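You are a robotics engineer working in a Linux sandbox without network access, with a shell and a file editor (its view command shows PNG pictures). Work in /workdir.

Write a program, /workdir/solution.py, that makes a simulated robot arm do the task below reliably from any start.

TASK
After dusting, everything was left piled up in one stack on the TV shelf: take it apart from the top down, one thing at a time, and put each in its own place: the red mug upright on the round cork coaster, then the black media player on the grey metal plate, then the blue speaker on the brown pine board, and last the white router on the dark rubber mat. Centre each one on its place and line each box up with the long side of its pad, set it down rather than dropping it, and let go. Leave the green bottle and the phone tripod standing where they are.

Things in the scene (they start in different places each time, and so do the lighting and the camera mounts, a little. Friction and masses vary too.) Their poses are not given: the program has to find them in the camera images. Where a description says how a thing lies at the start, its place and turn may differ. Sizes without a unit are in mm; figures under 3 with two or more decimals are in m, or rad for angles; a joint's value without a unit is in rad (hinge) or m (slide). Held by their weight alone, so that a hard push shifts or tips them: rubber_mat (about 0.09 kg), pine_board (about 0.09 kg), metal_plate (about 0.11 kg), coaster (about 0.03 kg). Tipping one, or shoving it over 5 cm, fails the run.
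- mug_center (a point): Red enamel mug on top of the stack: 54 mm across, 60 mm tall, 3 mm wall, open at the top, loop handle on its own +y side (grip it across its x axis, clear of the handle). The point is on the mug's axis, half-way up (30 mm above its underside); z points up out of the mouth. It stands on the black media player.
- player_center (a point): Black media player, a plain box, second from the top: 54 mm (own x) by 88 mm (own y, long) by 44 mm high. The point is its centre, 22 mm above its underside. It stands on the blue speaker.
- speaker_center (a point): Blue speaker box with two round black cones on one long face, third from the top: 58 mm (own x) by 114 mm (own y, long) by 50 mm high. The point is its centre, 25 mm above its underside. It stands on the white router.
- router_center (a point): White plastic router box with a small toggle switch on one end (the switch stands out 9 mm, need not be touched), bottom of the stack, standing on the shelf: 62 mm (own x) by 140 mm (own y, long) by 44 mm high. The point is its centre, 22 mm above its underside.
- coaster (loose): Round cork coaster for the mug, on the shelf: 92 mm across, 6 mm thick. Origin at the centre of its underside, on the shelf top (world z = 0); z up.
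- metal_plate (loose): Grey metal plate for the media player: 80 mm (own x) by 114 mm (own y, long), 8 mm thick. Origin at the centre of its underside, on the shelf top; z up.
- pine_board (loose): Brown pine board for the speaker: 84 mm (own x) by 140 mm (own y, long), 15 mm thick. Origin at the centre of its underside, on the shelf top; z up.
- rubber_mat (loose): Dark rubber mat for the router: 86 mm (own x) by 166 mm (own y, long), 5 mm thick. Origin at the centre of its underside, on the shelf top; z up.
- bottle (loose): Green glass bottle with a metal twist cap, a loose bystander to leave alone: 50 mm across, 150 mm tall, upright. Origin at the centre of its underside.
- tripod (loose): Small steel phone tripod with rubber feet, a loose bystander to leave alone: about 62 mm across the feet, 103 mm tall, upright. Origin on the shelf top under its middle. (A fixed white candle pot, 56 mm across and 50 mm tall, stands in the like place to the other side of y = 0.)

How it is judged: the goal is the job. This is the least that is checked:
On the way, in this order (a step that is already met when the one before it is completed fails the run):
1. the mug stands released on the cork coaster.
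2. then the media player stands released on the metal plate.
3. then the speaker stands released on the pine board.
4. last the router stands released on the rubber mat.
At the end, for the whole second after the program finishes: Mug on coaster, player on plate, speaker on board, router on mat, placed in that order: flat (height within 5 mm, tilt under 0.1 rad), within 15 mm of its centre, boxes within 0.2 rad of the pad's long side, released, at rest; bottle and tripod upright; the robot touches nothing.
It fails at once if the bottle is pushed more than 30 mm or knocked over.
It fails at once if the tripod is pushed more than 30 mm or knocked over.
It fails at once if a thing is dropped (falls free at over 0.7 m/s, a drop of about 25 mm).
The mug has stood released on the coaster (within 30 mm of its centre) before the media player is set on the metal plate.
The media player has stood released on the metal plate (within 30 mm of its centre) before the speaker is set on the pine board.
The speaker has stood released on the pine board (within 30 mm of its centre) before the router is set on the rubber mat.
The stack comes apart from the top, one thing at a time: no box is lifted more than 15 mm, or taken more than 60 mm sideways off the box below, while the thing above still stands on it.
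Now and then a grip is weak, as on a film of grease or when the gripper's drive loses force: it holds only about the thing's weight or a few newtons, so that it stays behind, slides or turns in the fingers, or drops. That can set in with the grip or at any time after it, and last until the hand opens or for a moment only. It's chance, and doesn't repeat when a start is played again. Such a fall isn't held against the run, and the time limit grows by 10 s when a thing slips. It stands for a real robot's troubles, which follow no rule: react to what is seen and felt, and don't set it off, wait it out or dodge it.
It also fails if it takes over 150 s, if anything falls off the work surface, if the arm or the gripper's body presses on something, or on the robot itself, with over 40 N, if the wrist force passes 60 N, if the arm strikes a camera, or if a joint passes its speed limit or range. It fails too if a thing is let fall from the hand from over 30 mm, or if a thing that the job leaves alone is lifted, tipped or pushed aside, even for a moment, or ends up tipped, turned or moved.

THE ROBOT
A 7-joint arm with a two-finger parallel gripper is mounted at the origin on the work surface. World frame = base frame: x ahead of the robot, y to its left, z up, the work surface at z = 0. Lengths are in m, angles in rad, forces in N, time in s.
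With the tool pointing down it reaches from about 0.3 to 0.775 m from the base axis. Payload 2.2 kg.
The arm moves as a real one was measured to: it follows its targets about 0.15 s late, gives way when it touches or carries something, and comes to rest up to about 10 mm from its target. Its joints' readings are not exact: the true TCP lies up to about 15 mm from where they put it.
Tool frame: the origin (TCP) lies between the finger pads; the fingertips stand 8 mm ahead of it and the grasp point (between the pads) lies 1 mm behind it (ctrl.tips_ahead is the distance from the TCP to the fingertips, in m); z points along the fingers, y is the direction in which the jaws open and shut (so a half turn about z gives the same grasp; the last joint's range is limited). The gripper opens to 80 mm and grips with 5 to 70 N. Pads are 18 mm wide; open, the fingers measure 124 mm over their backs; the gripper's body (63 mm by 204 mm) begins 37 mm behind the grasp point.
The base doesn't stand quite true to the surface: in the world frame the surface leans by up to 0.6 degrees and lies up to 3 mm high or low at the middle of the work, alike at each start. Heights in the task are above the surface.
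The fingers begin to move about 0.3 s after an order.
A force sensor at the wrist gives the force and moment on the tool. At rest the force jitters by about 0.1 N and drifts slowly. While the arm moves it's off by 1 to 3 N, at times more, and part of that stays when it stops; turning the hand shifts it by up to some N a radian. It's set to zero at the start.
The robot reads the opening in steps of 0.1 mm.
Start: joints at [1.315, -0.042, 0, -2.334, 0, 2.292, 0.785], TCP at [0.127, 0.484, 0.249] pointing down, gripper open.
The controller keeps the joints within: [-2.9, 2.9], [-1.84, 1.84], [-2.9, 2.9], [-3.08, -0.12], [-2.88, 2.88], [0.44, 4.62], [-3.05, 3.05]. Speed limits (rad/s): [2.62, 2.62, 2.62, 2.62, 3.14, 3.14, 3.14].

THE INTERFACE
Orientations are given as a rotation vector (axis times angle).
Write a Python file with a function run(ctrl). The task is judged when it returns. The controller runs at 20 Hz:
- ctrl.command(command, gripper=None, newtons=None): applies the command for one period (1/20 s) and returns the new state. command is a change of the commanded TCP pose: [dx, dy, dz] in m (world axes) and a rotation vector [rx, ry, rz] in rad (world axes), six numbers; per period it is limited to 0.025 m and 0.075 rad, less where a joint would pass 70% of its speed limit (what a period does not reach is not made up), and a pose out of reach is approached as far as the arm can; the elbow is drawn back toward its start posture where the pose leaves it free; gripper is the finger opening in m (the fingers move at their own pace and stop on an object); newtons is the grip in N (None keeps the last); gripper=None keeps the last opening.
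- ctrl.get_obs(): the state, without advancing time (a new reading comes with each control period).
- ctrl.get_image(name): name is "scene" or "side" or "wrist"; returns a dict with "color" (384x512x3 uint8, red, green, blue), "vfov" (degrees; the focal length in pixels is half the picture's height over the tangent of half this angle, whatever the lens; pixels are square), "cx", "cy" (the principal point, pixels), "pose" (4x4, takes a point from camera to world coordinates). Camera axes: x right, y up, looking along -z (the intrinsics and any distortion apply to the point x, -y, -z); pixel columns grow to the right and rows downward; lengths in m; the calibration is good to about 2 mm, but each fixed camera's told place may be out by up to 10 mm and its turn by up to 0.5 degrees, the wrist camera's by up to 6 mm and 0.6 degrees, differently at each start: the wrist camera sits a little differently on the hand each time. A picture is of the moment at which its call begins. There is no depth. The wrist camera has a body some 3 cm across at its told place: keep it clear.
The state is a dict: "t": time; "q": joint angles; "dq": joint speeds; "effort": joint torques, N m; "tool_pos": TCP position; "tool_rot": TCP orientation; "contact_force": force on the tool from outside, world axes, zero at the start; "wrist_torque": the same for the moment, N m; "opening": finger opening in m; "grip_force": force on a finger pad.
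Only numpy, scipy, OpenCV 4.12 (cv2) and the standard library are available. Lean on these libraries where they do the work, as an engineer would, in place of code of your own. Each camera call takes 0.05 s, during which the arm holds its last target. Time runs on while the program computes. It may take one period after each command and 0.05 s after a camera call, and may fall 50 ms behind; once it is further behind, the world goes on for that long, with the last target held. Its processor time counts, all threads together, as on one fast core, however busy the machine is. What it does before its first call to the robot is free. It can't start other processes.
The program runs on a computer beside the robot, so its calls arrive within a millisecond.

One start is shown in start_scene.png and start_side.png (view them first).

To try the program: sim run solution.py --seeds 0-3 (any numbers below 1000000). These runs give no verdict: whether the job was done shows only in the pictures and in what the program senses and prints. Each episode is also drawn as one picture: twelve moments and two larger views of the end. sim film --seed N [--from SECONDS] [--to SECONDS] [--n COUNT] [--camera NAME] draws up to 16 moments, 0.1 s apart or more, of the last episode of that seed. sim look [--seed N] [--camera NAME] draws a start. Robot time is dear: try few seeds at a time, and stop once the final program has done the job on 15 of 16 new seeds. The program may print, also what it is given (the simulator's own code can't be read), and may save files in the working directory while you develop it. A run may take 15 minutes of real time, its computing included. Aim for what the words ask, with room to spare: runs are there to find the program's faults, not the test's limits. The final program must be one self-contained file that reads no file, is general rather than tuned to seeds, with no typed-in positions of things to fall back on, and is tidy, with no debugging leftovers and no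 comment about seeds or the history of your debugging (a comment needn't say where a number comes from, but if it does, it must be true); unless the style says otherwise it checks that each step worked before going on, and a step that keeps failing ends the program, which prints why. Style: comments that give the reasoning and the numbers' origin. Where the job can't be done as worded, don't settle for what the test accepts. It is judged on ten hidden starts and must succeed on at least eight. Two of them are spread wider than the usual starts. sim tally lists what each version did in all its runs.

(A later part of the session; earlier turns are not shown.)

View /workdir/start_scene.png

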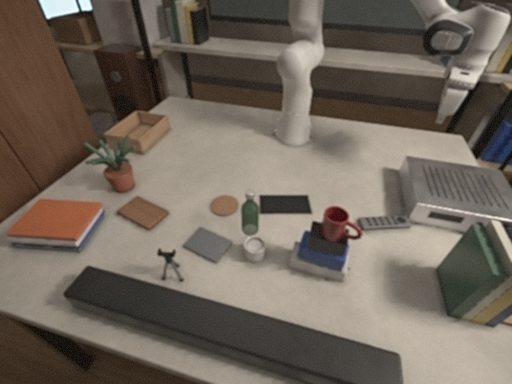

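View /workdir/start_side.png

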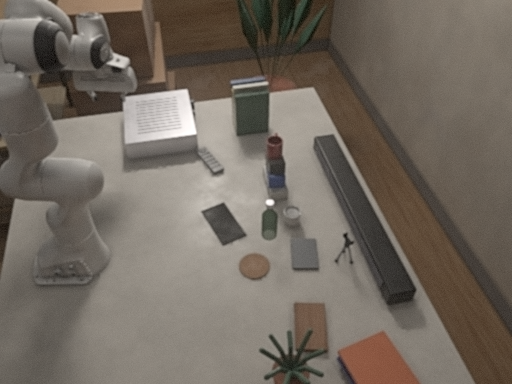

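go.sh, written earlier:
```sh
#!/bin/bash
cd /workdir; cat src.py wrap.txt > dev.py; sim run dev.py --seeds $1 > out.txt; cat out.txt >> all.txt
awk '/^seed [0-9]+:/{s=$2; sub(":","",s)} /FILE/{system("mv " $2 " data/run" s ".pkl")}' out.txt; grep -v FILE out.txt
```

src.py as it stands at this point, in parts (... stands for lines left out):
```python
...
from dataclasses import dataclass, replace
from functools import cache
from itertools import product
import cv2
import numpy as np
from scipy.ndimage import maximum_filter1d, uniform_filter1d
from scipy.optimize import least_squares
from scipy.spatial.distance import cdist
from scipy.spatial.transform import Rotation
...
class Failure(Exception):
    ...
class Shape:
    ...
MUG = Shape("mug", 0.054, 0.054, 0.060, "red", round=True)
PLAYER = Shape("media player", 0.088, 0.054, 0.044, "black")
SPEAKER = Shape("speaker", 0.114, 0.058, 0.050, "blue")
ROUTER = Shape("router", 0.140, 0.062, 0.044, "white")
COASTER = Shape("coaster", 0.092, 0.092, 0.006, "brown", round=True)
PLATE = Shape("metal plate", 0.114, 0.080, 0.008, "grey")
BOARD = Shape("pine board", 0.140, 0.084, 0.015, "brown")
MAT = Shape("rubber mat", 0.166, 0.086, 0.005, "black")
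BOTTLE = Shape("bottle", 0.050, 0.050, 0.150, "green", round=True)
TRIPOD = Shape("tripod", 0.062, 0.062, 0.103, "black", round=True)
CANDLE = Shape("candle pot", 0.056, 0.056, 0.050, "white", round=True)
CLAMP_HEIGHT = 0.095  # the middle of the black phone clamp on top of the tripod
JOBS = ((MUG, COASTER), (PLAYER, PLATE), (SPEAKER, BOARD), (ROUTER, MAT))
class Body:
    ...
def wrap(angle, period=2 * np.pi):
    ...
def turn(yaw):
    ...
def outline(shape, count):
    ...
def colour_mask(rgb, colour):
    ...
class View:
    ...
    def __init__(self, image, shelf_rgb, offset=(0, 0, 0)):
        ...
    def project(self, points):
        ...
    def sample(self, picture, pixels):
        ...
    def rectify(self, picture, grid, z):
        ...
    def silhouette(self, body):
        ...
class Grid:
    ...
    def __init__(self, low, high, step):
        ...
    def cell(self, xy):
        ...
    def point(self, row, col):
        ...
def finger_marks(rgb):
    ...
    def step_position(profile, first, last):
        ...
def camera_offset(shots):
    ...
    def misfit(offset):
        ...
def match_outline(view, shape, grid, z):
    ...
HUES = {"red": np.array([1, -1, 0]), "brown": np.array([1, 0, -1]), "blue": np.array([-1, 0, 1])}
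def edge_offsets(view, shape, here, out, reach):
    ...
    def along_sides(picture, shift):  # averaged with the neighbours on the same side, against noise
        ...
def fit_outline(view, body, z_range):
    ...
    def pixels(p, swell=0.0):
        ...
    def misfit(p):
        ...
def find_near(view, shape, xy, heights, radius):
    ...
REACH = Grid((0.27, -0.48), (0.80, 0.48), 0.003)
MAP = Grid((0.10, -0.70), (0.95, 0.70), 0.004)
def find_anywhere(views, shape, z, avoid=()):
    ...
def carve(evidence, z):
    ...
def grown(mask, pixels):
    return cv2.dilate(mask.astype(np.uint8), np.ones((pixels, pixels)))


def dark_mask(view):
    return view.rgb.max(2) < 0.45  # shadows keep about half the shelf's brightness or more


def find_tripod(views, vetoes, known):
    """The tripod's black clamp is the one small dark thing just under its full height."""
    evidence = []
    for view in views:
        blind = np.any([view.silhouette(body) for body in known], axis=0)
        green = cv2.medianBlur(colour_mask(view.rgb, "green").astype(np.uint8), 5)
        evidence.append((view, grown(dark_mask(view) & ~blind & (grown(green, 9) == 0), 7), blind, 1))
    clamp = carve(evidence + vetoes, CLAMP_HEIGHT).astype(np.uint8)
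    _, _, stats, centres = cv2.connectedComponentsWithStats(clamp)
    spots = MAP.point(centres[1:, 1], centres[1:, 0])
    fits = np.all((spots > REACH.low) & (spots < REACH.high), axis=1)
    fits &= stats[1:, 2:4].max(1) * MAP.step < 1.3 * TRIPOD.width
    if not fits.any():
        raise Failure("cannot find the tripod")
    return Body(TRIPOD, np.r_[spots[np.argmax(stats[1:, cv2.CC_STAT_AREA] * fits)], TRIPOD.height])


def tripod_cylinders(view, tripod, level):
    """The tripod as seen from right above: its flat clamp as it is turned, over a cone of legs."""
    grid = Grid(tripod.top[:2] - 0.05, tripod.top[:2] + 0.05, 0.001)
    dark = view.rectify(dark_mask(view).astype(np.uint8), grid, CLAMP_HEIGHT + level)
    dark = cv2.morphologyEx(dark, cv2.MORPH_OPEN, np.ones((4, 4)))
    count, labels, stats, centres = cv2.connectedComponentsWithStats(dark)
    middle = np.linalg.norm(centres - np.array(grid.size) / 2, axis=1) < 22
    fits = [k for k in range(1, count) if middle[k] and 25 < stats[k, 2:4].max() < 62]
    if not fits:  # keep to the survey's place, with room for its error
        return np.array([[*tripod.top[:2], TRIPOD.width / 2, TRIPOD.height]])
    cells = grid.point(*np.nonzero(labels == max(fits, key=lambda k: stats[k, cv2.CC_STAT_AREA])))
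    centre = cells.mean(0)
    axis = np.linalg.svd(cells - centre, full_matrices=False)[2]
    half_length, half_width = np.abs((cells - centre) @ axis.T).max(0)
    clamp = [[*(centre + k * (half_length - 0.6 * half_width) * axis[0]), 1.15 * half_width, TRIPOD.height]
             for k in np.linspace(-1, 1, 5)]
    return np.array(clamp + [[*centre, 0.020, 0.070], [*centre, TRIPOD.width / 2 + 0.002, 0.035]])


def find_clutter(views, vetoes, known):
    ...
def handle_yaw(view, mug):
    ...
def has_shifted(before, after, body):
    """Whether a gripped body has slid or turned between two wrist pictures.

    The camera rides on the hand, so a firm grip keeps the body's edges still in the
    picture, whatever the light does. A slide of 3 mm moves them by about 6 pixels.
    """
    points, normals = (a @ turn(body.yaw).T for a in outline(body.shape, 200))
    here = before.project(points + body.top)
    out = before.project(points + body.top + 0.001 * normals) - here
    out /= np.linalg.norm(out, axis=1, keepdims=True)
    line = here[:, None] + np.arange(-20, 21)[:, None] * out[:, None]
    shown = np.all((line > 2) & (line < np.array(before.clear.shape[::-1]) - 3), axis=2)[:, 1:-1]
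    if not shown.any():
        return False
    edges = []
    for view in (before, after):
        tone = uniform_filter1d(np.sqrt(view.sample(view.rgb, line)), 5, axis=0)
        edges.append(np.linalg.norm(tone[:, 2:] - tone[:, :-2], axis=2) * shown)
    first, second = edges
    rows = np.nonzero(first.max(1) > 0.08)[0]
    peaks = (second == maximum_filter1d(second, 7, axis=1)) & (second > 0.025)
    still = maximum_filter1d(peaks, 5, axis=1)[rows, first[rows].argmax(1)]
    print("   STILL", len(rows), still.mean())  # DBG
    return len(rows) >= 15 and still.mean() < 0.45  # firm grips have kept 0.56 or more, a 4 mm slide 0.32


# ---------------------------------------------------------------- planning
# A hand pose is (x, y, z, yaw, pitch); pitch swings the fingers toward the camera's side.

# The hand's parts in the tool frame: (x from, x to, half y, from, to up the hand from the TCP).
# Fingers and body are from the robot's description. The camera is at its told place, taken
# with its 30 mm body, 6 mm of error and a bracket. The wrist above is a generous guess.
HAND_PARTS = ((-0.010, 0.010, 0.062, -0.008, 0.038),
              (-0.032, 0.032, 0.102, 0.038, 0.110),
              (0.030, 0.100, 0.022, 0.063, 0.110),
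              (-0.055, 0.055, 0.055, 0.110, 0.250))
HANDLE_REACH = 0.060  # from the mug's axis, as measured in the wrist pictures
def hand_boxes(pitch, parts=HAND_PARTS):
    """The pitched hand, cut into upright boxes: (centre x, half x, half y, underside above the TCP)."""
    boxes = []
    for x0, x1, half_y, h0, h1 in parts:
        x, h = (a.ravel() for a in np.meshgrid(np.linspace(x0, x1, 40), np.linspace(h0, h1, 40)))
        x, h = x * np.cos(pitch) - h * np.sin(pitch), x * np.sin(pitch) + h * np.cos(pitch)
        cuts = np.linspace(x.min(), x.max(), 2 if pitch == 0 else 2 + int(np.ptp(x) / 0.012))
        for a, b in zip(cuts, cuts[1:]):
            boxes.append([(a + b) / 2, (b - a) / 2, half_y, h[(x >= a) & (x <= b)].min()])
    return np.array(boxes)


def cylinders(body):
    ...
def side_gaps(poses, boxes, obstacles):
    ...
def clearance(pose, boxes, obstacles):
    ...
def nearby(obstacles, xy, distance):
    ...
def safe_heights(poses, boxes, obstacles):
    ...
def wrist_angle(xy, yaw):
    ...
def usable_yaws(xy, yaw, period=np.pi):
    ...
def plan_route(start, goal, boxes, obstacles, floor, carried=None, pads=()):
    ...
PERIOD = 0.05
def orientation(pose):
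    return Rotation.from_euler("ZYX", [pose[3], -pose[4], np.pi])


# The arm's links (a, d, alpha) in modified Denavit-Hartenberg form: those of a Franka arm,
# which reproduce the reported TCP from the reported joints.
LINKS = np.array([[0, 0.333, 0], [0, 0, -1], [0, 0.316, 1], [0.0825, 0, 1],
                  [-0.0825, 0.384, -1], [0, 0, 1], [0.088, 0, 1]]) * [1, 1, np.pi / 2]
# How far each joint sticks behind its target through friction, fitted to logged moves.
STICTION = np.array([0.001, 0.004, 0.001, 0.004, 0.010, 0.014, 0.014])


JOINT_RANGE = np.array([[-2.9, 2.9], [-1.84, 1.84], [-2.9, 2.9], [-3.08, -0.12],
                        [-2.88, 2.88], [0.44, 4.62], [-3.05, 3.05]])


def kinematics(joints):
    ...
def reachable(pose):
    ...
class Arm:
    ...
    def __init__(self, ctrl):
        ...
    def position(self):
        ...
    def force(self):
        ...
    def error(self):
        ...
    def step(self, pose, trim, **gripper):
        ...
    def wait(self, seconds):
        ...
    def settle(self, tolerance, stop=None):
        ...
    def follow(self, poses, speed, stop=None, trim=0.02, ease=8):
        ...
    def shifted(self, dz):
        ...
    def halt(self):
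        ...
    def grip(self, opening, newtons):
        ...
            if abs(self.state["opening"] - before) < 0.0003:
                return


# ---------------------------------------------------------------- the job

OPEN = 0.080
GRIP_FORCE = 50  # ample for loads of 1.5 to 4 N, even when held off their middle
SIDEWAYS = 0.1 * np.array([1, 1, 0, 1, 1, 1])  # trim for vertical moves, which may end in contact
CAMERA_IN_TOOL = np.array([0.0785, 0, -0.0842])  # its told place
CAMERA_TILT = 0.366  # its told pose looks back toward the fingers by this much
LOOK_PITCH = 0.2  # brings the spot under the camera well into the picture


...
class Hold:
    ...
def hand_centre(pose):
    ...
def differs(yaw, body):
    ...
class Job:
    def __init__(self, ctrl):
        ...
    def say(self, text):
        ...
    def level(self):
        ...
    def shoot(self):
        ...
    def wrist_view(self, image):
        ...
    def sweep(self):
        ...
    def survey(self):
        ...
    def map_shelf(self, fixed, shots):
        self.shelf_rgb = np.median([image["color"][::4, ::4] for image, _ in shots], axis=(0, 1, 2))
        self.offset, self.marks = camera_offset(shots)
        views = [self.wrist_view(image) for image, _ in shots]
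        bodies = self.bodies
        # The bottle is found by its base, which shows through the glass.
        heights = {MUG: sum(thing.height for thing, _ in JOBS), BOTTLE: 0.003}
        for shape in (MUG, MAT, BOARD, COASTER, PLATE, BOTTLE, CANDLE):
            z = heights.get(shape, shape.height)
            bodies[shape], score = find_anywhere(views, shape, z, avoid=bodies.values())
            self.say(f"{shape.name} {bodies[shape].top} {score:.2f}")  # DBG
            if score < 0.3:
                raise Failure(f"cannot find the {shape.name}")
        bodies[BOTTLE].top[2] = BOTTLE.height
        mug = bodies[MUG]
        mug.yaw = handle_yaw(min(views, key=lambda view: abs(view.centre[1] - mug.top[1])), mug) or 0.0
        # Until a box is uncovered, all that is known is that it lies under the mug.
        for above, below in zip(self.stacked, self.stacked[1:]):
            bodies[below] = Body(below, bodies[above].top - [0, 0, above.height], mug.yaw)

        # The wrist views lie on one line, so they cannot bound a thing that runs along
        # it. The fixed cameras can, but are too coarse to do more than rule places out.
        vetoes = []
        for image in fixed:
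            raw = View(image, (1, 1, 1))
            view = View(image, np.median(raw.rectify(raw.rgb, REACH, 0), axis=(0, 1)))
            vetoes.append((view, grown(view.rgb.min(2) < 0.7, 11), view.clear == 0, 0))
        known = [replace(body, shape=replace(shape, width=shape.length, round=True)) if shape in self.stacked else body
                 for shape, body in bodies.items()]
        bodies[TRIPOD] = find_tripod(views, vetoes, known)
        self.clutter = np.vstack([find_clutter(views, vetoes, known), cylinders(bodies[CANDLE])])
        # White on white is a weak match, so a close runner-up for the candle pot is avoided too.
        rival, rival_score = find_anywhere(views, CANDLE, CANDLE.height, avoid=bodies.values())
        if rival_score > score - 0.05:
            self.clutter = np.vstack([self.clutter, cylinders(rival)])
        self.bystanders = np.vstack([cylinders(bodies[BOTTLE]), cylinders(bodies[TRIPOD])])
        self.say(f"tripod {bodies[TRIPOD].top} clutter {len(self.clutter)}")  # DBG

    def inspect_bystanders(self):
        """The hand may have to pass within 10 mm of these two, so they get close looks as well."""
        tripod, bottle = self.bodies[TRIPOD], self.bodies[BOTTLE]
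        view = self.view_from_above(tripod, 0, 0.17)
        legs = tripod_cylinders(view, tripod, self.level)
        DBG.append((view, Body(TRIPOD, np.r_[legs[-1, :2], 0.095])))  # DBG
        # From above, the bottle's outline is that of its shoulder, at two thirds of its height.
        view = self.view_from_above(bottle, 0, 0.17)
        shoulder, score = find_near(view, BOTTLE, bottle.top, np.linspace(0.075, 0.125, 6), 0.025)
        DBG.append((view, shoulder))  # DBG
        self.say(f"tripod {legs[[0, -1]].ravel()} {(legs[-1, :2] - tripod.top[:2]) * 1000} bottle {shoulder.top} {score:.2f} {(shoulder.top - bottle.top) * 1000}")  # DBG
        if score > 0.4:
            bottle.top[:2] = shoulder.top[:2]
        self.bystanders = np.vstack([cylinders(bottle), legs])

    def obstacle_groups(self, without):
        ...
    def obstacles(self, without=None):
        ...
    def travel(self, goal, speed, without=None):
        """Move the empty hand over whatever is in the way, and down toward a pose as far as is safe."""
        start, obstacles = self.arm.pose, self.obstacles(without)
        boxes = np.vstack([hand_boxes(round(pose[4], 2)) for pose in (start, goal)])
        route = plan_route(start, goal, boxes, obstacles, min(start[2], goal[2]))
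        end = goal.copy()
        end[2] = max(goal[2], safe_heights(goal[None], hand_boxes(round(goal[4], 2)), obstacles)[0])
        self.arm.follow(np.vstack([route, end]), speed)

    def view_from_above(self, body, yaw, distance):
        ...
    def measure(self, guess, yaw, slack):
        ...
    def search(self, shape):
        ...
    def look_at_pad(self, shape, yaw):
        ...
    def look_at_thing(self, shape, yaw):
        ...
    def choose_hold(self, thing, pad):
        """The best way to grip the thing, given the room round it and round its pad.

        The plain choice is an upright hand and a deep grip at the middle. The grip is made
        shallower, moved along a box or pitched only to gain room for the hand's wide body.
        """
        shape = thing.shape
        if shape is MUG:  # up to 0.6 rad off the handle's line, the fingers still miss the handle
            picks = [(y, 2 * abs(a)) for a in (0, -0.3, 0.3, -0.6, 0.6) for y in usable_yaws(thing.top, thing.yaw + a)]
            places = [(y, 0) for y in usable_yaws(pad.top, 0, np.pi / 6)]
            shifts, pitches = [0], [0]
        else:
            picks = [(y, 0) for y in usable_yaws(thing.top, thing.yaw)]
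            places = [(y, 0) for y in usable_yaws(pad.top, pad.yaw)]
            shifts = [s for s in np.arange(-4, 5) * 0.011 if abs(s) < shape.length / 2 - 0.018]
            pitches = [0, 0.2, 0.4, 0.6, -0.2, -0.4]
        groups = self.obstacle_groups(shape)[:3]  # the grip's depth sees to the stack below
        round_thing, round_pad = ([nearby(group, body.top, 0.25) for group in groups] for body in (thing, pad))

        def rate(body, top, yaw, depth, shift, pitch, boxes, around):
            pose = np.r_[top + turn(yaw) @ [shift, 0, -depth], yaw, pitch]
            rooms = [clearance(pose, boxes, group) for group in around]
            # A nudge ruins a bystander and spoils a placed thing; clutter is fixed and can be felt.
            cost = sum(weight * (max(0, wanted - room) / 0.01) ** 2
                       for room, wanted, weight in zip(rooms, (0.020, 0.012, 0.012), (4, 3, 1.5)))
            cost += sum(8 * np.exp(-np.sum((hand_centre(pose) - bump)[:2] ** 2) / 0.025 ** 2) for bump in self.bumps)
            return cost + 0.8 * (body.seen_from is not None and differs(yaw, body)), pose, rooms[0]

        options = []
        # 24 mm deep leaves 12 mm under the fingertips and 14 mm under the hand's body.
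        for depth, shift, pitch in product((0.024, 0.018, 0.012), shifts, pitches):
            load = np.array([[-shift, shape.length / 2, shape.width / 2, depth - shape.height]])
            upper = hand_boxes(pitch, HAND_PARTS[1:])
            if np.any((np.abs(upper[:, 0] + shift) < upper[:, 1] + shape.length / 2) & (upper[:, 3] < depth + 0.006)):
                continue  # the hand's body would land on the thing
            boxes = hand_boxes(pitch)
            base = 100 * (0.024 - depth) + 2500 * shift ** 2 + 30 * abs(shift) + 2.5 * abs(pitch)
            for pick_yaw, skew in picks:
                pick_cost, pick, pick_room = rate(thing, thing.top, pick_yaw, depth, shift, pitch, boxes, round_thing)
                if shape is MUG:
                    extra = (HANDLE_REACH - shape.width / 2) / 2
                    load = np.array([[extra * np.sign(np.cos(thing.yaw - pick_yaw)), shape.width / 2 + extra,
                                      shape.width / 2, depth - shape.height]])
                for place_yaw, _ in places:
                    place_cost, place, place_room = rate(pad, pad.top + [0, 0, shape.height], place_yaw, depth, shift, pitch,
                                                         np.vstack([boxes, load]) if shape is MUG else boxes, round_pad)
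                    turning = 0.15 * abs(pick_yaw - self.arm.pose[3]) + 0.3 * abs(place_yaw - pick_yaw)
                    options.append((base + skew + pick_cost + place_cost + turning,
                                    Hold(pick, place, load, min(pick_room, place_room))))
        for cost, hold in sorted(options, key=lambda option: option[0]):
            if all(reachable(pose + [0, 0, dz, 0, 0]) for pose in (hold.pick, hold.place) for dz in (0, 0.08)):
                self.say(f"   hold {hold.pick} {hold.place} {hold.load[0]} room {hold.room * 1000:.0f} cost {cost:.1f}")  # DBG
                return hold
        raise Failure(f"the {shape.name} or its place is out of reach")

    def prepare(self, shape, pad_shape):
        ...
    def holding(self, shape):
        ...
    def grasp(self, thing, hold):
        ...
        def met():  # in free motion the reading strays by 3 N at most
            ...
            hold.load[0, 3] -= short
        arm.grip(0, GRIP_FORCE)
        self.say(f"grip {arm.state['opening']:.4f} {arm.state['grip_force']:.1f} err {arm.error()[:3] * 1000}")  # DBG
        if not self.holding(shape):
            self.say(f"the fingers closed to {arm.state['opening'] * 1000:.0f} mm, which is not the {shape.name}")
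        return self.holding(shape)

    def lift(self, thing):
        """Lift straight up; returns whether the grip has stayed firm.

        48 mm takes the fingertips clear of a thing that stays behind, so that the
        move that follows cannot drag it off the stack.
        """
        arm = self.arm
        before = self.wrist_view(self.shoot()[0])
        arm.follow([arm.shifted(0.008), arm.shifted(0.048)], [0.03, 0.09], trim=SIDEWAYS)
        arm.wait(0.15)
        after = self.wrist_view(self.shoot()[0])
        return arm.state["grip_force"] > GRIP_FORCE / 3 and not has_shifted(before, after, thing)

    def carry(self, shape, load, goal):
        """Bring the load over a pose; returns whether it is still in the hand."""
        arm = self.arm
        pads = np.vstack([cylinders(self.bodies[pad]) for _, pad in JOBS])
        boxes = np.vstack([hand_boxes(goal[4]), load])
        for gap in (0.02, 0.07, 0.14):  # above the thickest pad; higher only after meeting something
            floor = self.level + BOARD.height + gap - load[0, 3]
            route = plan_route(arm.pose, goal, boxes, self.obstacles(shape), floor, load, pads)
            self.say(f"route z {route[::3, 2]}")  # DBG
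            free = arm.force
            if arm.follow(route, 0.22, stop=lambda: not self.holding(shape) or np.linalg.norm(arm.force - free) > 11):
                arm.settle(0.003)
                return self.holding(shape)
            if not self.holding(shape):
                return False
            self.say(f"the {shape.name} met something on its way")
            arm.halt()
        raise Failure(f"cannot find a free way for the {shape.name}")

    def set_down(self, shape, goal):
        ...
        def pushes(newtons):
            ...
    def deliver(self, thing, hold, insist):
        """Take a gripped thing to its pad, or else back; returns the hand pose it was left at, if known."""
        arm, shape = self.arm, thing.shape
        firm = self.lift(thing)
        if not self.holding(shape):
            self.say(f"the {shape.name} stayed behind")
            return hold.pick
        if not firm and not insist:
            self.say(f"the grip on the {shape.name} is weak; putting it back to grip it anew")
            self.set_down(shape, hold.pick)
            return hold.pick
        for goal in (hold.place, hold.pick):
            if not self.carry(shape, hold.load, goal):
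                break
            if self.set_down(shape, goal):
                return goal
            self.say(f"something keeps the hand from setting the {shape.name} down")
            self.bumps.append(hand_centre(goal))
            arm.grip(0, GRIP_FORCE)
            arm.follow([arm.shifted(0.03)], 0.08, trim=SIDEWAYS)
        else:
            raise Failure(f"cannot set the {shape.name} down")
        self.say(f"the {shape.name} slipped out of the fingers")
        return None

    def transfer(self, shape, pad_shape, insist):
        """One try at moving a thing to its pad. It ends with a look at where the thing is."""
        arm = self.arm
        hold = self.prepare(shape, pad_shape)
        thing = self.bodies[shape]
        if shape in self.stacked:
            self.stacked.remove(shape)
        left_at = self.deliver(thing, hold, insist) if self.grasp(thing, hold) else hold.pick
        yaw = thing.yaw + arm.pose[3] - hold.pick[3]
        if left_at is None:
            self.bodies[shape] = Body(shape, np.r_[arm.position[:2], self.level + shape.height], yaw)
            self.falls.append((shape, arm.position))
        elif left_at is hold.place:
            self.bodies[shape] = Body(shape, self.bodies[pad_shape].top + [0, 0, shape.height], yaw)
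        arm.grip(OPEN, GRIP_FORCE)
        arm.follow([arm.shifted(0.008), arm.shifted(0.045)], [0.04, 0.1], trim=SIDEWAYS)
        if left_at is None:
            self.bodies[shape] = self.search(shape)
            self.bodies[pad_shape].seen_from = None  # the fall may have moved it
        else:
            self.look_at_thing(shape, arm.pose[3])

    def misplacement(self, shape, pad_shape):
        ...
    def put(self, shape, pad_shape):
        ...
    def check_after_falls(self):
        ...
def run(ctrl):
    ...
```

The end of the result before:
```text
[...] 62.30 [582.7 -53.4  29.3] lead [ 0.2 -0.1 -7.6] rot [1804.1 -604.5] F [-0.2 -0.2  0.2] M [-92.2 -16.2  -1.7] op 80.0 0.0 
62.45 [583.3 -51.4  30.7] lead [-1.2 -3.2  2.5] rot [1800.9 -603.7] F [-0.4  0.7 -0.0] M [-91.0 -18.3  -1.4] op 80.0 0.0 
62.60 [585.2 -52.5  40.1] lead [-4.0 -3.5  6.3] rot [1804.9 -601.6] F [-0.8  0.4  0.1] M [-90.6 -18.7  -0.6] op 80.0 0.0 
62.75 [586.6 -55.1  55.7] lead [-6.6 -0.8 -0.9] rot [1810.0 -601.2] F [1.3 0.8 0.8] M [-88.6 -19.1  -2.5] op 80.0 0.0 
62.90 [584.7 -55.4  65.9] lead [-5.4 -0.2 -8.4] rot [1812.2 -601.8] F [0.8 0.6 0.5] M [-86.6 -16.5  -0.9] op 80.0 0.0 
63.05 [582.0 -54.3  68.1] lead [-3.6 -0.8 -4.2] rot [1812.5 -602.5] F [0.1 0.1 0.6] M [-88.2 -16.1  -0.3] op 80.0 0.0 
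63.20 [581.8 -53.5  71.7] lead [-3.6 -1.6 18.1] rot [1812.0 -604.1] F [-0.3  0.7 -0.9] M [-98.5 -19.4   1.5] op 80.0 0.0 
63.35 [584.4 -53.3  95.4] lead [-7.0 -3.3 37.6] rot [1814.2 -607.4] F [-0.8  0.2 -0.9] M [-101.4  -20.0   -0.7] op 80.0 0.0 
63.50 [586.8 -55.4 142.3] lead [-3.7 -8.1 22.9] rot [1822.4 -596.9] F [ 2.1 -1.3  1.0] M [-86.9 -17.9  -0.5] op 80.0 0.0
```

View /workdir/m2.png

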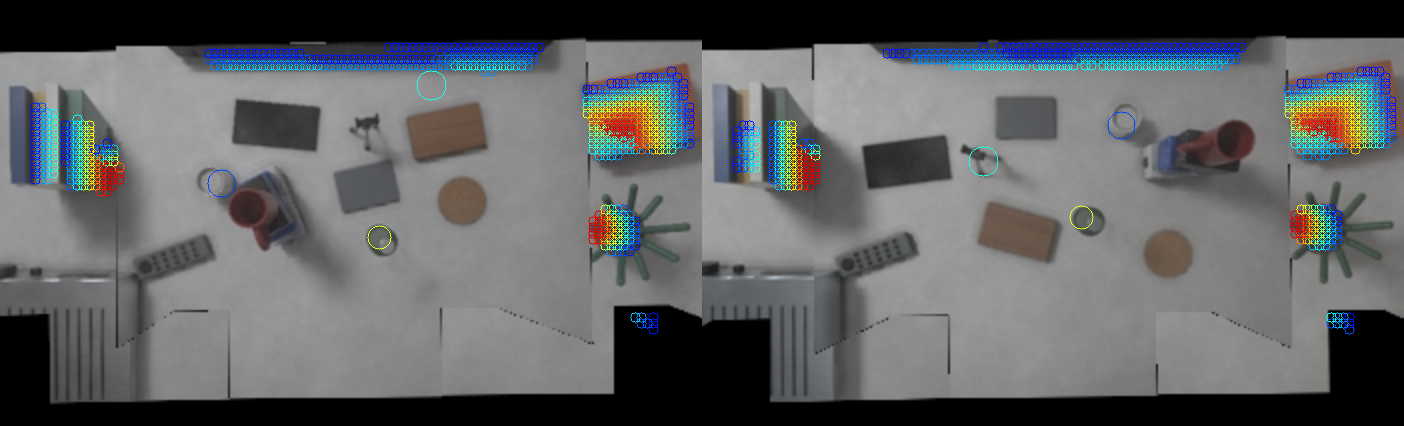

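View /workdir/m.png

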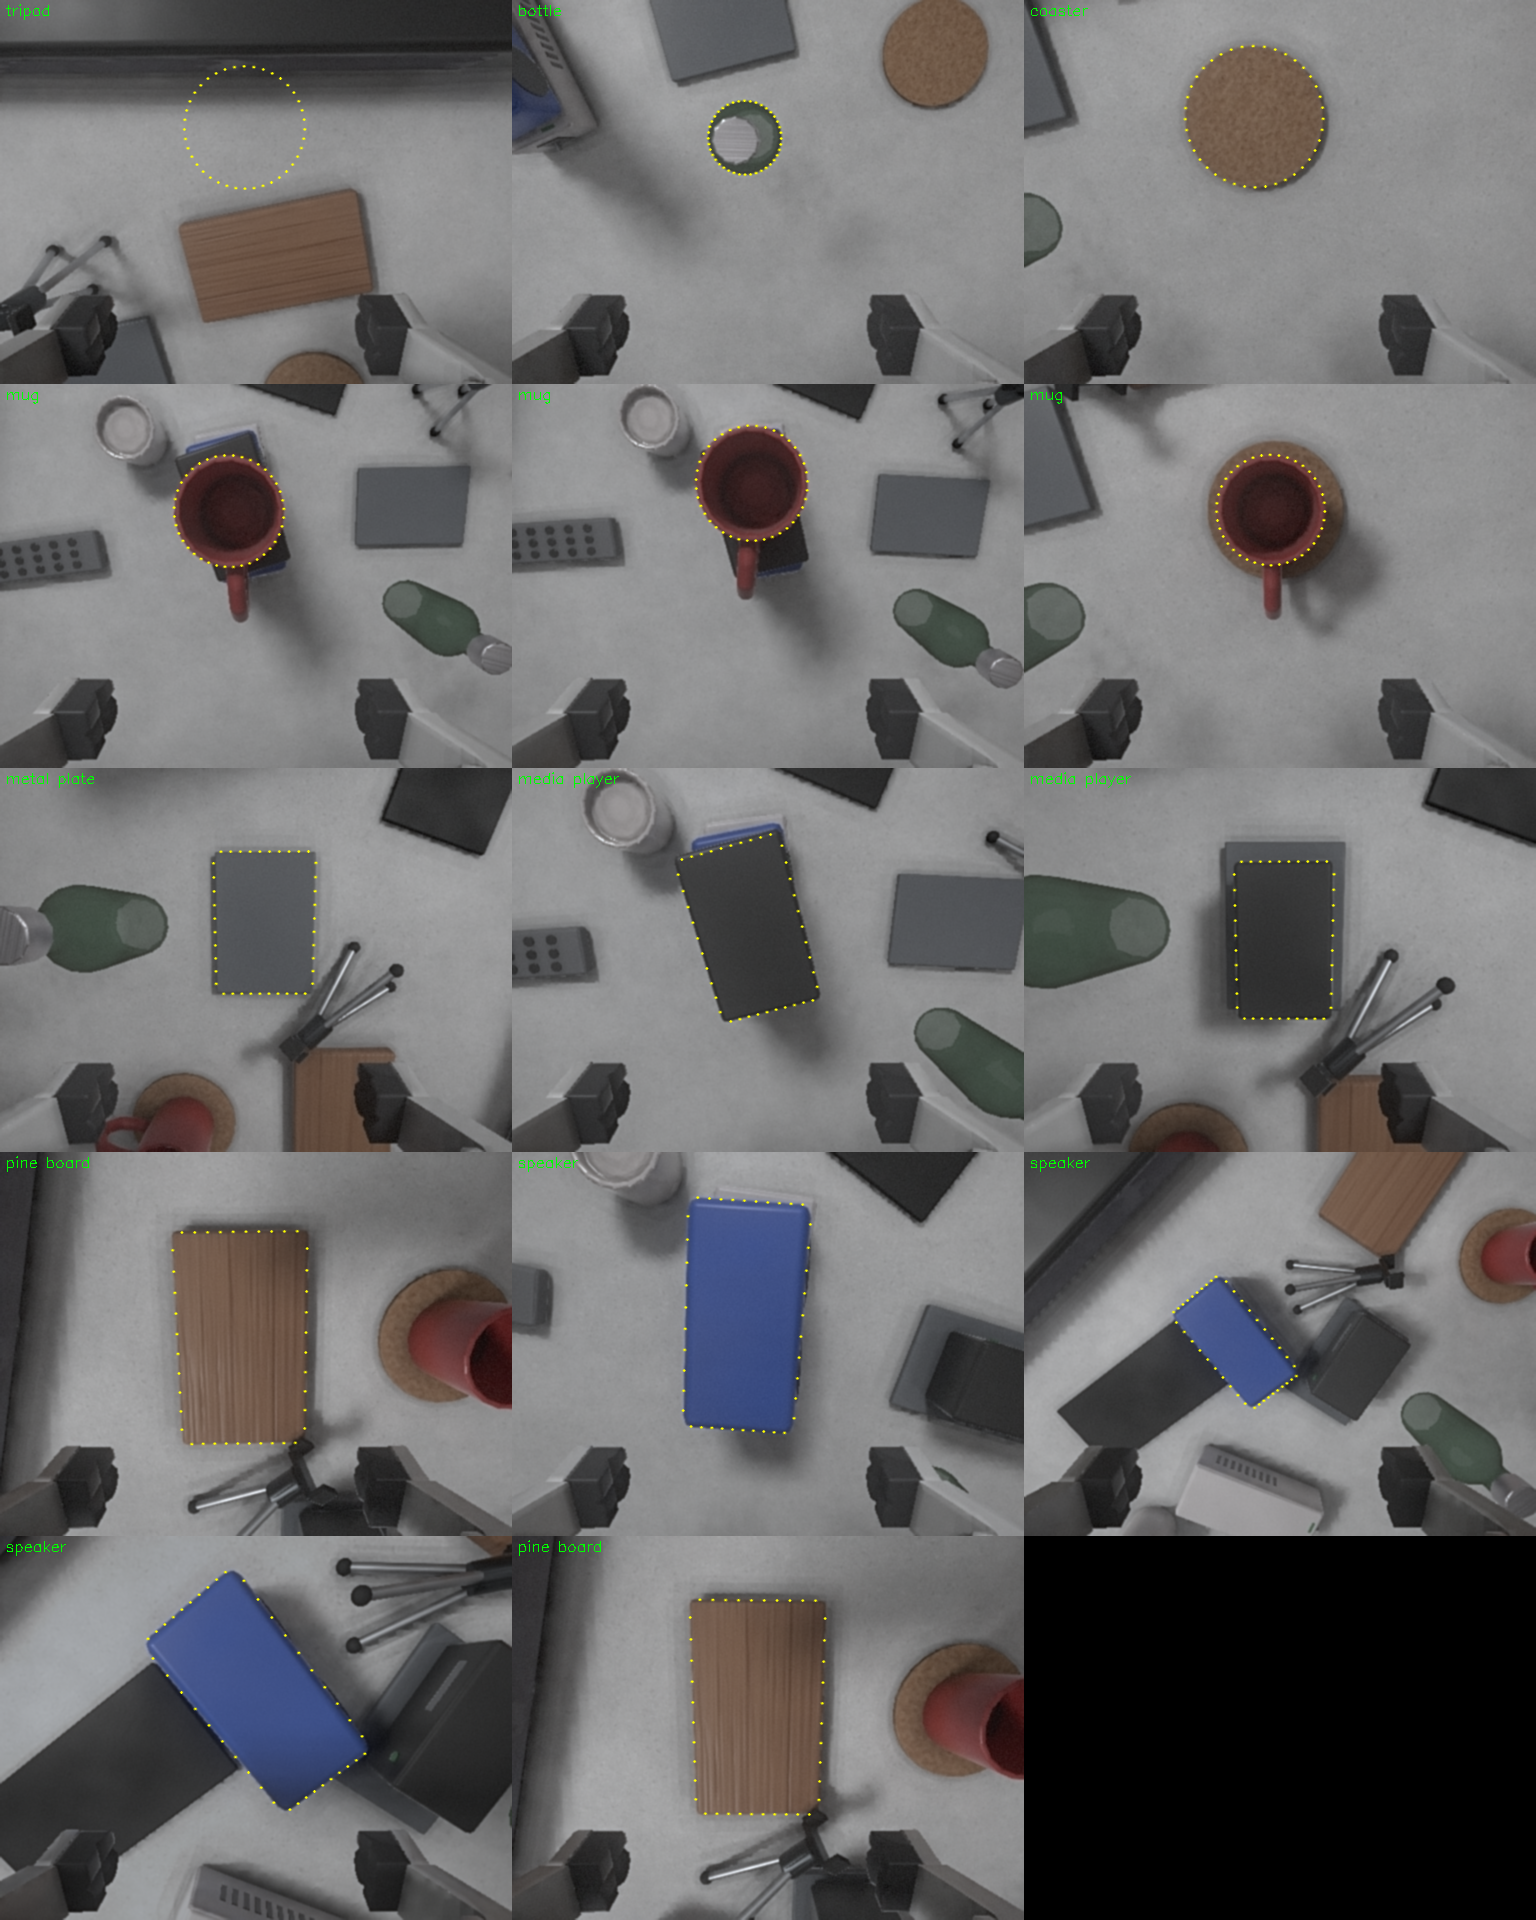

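```bash
cd /workdir; python3 - <<'E'
s=open('src.py').read()
def rep(a,b):
    global s
    assert s.count(a)==1,a
    s=s.replace(a,b)
def between(a,b,new):
    global s
    i=s.index(a);j=s.index(b,i) if b else len(s);s=s[:i]+new+s[j:]
between("def find_tripod","def tripod_cylinders",'''def tripod_candidates(views, vetoes, known):
    """Small dark things at the height of the tripod's clamp, the likeliest first."""
    evidence = []
    for view in views:
        green = cv2.medianBlur(colour_mask(view.rgb, "green").astype(np.uint8), 5)
        dark = dark_mask(view) & (grown(green, 9) == 0)
        # Large dark things, like the sound bar, may hide the clamp but must not stand in for it.
        large = grown(cv2.morphologyEx(dark.astype(np.uint8), cv2.MORPH_OPEN, np.ones((1, 45))), 9) > 0
        blind = large | np.any([view.silhouette(body) for body in known], axis=0)
        evidence.append((view, grown(dark & ~blind, 7), blind, 1))
    clamp = carve(evidence + vetoes, CLAMP_HEIGHT).astype(np.uint8)
    _, _, stats, centres = cv2.connectedComponentsWithStats(clamp)
    spots = MAP.point(centres[1:, 1], centres[1:, 0])
    fits = np.all((spots > REACH.low) & (spots < REACH.high), axis=1)
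    fits &= stats[1:, 2:4].max(1) * MAP.step < 1.3 * TRIPOD.width
    order = [k for k in np.argsort(-stats[1:, cv2.CC_STAT_AREA]) if fits[k]]
    print("   TRIPOD", [(spots[k], stats[k + 1, 4]) for k in order[:3]])  # DBG
    return [Body(TRIPOD, np.r_[spots[k], TRIPOD.height]) for k in order[:3]]


''')
rep('''its flat clamp as it is turned, over a cone of legs."""''','''its flat clamp over a cone of legs. None if it is not there."""''')
between("    if not fits:  # keep","    cells = grid.point","    if not fits:\n        return None\n")
rep("    fits = [k for k in range(1, count) if middle[k] and 25 < stats[k, 2:4].max() < 62]","    fits = [k for k in range(1, count) if middle[k] and 25 < stats[k, 2:4].max() < 62]  # it is about 42 mm long")
rep('''        bodies[TRIPOD] = find_tripod(views, vetoes, known)
''','''        self.tripods = tripod_candidates(views, vetoes, known)
        if not self.tripods:
            raise Failure("cannot find the tripod")
''')
rep('''np.vstack([cylinders(bodies[BOTTLE]), cylinders(bodies[TRIPOD])])''','''np.vstack([cylinders(body) for body in [bodies[BOTTLE]] + self.tripods])''')
rep('''self.say(f"tripod {bodies[TRIPOD].top} clutter''','''self.say(f"clutter''')
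between("        tripod, bottle = self.bodies[TRIPOD]","        # From above, the bottle's",'''        for tripod in self.tripods:
            view = self.view_from_above(tripod, 0, 0.17)
            legs = tripod_cylinders(view, tripod, self.level)
            DBG.append((view, Body(TRIPOD, np.r_[tripod.top[:2] if legs is None else legs[-1, :2], 0.095])))  # DBG
            if legs is not None:
                break
        else:
            raise Failure("cannot make out the tripod from close by")
        bottle = self.bodies[BOTTLE]
''')
rep("              (-0.055, 0.055, 0.055, 0.110, 0.250))","              (-0.055, 0.055, 0.055, 0.110, 0.160),\n              (-0.055, 0.055, 0.120, 0.160, 0.270))")
rep("shifts = [s for s in np.arange(-4, 5) * 0.011 if abs(s) < shape.length / 2 - 0.018]","shifts = [s for s in np.arange(-5, 6) * 0.011 if abs(s) < shape.length / 2 - 0.010]  # pads stay on it")
rep("pitches = [0, 0.2, 0.4, 0.6, -0.2, -0.4]","pitches = [0, 0.2, 0.4, 0.6, 0.75, 0.9, -0.2, -0.4]  # further back, the camera dips too low")
rep("nearby(group, body.top, 0.25)","nearby(group, body.top, 0.33)")
rep("GRIP_FORCE = 50  # ample for loads of 1.5 to 4 N, even when held off their middle","GRIP_FORCE = 65  # the loads weigh only 1.5 to 4 N, but a box gripped near its end must not swing")
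rep("still.mean() < 0.45  # firm grips have kept 0.56 or more, a 4 mm slide 0.32","still.mean() < 0.4  # firm grips usually keep 0.7 to 1, a slide about 0.3 or less")
rep("STICTION = np.array([0.001, 0.004, 0.001, 0.004, 0.010, 0.014, 0.014])","STICTION = np.array([0.001, 0.004, 0.001, 0.004, 0.006, 0.013, 0.005])")
rep("# How far each joint sticks behind its target through friction, fitted to logged moves.","# How far each joint sticks behind its target through friction, from logged moves. The fifth\n# and the last joint creep on at rest, so they get only about half of their fitted value.")
rep('''    def lift(self, thing):''','''    def rise(self, height):
        """Go straight up by `height`, and on until past the top of a bystander that is close."""
        arm = self.arm
        clear = safe_heights(arm.pose[None], hand_boxes(arm.pose[4]), self.obstacle_groups(None)[0])[0]
        height = max(height, clear - 0.015 - arm.pose[2])
        # Slowly at first, while the joints' friction changes sides.
        arm.follow([arm.shifted(0.008), arm.shifted(height)], [0.03, 0.11], trim=SIDEWAYS)

    def lift(self, thing):''')
rep("        arm.follow([arm.shifted(0.008), arm.shifted(0.048)], [0.03, 0.09], trim=SIDEWAYS)\n","        self.rise(0.048)\n")
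rep("        arm.follow([arm.shifted(0.008), arm.shifted(0.045)], [0.04, 0.1], trim=SIDEWAYS)\n","        self.rise(0.045)\n")
rep("            arm.follow([arm.shifted(0.03)], 0.08, trim=SIDEWAYS)\n","            self.rise(0.03)\n")
rep('''    boxes = []
    for x0, x1''','''    boxes, pitch = [], round(pitch, 2)
    for x0, x1''')
s=s.replace("hand_boxes(round(pose[4], 2))","hand_boxes(pose[4])").replace("hand_boxes(round(goal[4], 2))","hand_boxes(goal[4])")
open('src.py','w').write(s)
E
cat > survonly.py <<'E'

def run(ctrl):
    job=Job(ctrl)
    try: job.survey()
    except Failure as f: job.say(f"giving up: {f}")
E
./go.sh 16-35 survonly.py | grep -v -e peaks -e printed -e drawn -e least | awk '/^seed/{printf "\n%s",$2;next} /^ +[67]\.[0-9] s .*\] [01]\.[0-9]+$/{printf " %s",$NF;next} {sub(/^ +/,"");gsub(/array|np.int32/,"");printf " | %s",$0}' | cut -c1-330
```

```text

16: 0.86 0.99 0.99 0.98 0.90 0.83 0.87 | TRIPOD [(([ 0.631, -0.129]), (17)), (([ 0.644, -0.153]), (12)), (([0.348, 0.468]), (3))] | 6.9 s  clutter 524 | 12.6 s  tripod [ 0.644 -0.142  0.009  0.103  0.637 -0.126  0.033  0.035] [6.131 2.851] bottle [ 0.455 -0.011  0.089] 0.59 [  4.86   16.245 -61.16 ]
17: 0.96 1.00 0.98 0.96 0.97 0.94 0.88 | TRIPOD [(([ 0.664, -0.166]), (40))] | 6.9 s  clutter 404 | 12.8 s  tripod [ 0.665 -0.175  0.009  0.103  0.666 -0.159  0.033  0.035] [1.421 6.264] bottle [0.413 0.024 0.087] 0.61 [ -3.571  14.665 -63.224]
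18: 0.98 1.00 0.93 0.94 0.98 0.92 0.83 | TRIPOD [(([0.766, 0.2  ]), (45)), (([0.435, 0.35 ]), (31)), (([0.347, 0.47 ]), (11))] | 6.9 s  clutter 636 | 14.8 s  tripod [0.762 0.193 0.01  0.103 0.763 0.205 0.033 0.035] [-3.351  5.441] bottle [ 0.319 -0.14   0.084] 0.69 [ -5.048   4.073 -66.109]
19: 0.97 0.99 0.98 0.96 0.95 0.93 0.92 | TRIPOD [(([ 0.586, -0.284]), (34))] | 6.9 s  clutter 453 | 12.7 s  tripod [ 0.587 -0.267  0.009  0.103  0.585 -0.28   0.033  0.035] [-0.838  4.106] bottle [0.446 0.021 0.088] 0.68 [ -9.987   3.161 -62.271]
20: 0.96 1.00 0.93 0.98 0.95 0.93 0.91 | TRIPOD [(([0.662, 0.144]), (42))] | 6.9 s  clutter 415 | 13.7 s  tripod [0.662 0.137 0.009 0.103 0.662 0.15  0.033 0.035] [0.581 6.354] bottle [ 0.371 -0.079  0.084] 0.69 [ -1.017   7.721 -65.663]
21: 0.97 1.00 0.98 0.90 0.98 0.95 0.90 | TRIPOD [(([0.71 , 0.182]), (44)), (([0.691, 0.133]), (4))] | 6.9 s  clutter 415 | 12.7 s  tripod [0.708 0.173 0.01  0.103 0.71  0.189 0.033 0.035] [-0.54  6.65] bottle [0.405 0.025 0.086] 0.69 [ -8.732   7.266 -63.613]
22: 0.97 1.00 0.94 0.99 0.95 0.94 0.87 | TRIPOD [(([ 0.676, -0.126]), (23)), (([0.508, 0.176]), (1))] | 6.9 s  clutter 428 | 12.5 s  tripod [ 0.68  -0.114  0.01   0.103  0.673 -0.128  0.033  0.035] [-3.056 -1.448] bottle [0.41  0.041 0.086] 0.67 [ -9.961   5.341 -63.751]
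23: 0.96 1.00 0.88 0.99 0.98 0.94 0.91 | TRIPOD [(([ 0.687, -0.178]), (29)), (([ 0.618, -0.468]), (21)), (([0.788, 0.002]), (4))] | 6.9 s  clutter 457 | 12.7 s  tripod [ 0.681 -0.189  0.009  0.103  0.689 -0.176  0.033  0.035] [1.596 2.367] bottle [0.414 0.026 0.086] 0.64 [ -6.046   7.838 -64.078]
24: 0.98 1.00 0.99 0.86 0.92 0.96 0.87 | TRIPOD [(([0.652, 0.125]), (42)), (([ 0.792, -0.142]), (4))] | 6.9 s  clutter 416 | 12.2 s  tripod [0.645 0.114 0.009 0.103 0.65  0.131 0.033 0.035] [-2.264  6.043] bottle [0.479 0.034 0.088] 0.71 [ -1.419  13.101 -62.176]
25: 0.97 1.00 0.91 0.95 0.97 0.93 0.73 | TRIPOD [(([0.438, 0.355]), (35)), (([ 0.694, -0.127]), (15)), (([ 0.702, -0.154]), (8))] | 6.9 s  clutter 546 | 14.8 s  tripod [0.422 0.363 0.003 0.103 0.431 0.338 0.033 0.035] [ -7.233 -17.582] bottle [0.708 0.13  0.075] 0.45 [-20.981   1.494 -74.9  ]
26: 0.97 1.00 0.99 0.95 0.92 0.95 0.88 | TRIPOD [(([0.674, 0.144]), (43)), (([ 0.593, -0.217]), (4))] | 6.9 s  clutter 612 | 12.6 s  tripod [0.674 0.132 0.009 0.103 0.673 0.145 0.033 0.035] [-0.664  1.556] bottle [ 0.431 -0.023  0.086] 0.67 [ -0.898  10.254 -63.834]
27: 0.98 1.00 0.90 0.97 0.98 0.96 0.91 | TRIPOD [(([0.645, 0.091]), (31)), (([ 0.799, -0.327]), (4))] | 6.9 s  clutter 414 | 12.0 s  tripod [0.651 0.087 0.009 0.103 0.643 0.103 0.033 0.035] [-2.716 11.777] bottle [ 0.492 -0.03   0.088] 0.69 [ -3.082  15.312 -62.242]
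28: 0.95 1.00 0.88 0.82 0.98 0.95 0.92 | TRIPOD [(([ 0.676, -0.14 ]), (29)), (([ 0.611, -0.215]), (9)), (([ 0.799, -0.322]), (6))] | 6.9 s  clutter 391 | 11.7 s  tripod [ 0.682 -0.148  0.01   0.103  0.674 -0.132  0.033  0.035] [-1.639  8.006] bottle [0.423 0.002 0.088] 0.62 [-12.265   5.31  -62.231]
29: 0.97 1.00 0.96 0.96 0.99 0.95 0.90 | TRIPOD [(([ 0.705, -0.136]), (27))] | 6.9 s  clutter 514 | 12.6 s  tripod [ 0.7   -0.152  0.009  0.103  0.704 -0.135  0.033  0.035] [-0.763  0.214] bottle [ 0.453 -0.005  0.089] 0.60 [ -3.011  12.998 -61.374]
30: 0.98 1.00 0.93 0.97 0.98 0.93 0.89 | TRIPOD [(([0.674, 0.166]), (30)), (([0.355, 0.471]), (6)), (([0.437, 0.347]), (4))] | 6.9 s  clutter 570 | 12.0 s  tripod [0.658 0.183 0.009 0.103 0.669 0.171 0.033 0.035] [-4.987  4.668] bottle [0.571 0.114 0.091] 0.55 [-14.298   0.074 -59.124]
31: 0.98 1.00 0.94 0.90 0.94 0.96 0.91 | TRIPOD [(([0.626, 0.115]), (66)), (([0.628, 0.146]), (6))] | 6.9 s  clutter 387 | 12.5 s  tripod [0.627 0.14  0.014 0.103 0.624 0.127 0.033 0.035] [-2.301 11.882] bottle [ 0.395 -0.061  0.085] 0.68 [ -6.772   7.689 -65.055]
32: 0.97 1.00 0.97 0.98 0.92 0.95 0.90 | TRIPOD [(([0.766, 0.214]), (57)), (([0.796, 0.24 ]), (9)), (([0.648, 0.054]), (2))] | 6.9 s  clutter 427 | 13.4 s  tripod [0.768 0.207 0.01  0.103 0.761 0.221 0.033 0.035] [-5.339  7.636] bottle [ 0.413 -0.015  0.086] 0.64 [ -3.874   8.601 -64.114]
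33: 0.97 1.00 0.97 0.97 0.98 0.94 0.90 | TRIPOD [(([0.707, 0.15 ]), (48))] | 6.9 s  clutter 403 | 12.6 s  tripod [0.7   0.172 0.009 0.103 0.703 0.156 0.033 0.035] [-3.453  5.538] bottle [0.476 0.017 0.089] 0.64 [ -3.595  10.655 -61.406]
34: 0.89 1.00 0.98 0.97 0.91 0.95 0.88 | TRIPOD [(([0.721, 0.064]), (35))] | 6.9 s  clutter 456 | 12.3 s  tripod [0.726 0.06  0.009 0.103 0.718 0.074 0.033 0.035] [-2.97   9.828] bottle [0.431 0.019 0.087] 0.60 [-10.357   6.978 -62.527]
35: 0.95 1.00 0.91 0.97 0.99 0.96 0.89 | TRIPOD [(([ 0.651, -0.157]), (49)), (([0.627, 0.425]), (30)), (([0.457, 0.326]), (8))] | 6.9 s  clutter 559 | 12.7 s  tripod [ 0.644 -0.162  0.01   0.103  0.65  -0.15   0.033  0.035] [-0.502  6.563] bottle [ 0.405 -0.039  0.085] 0.65 [ -8.769   5.578 -64.901] | 20 run
```

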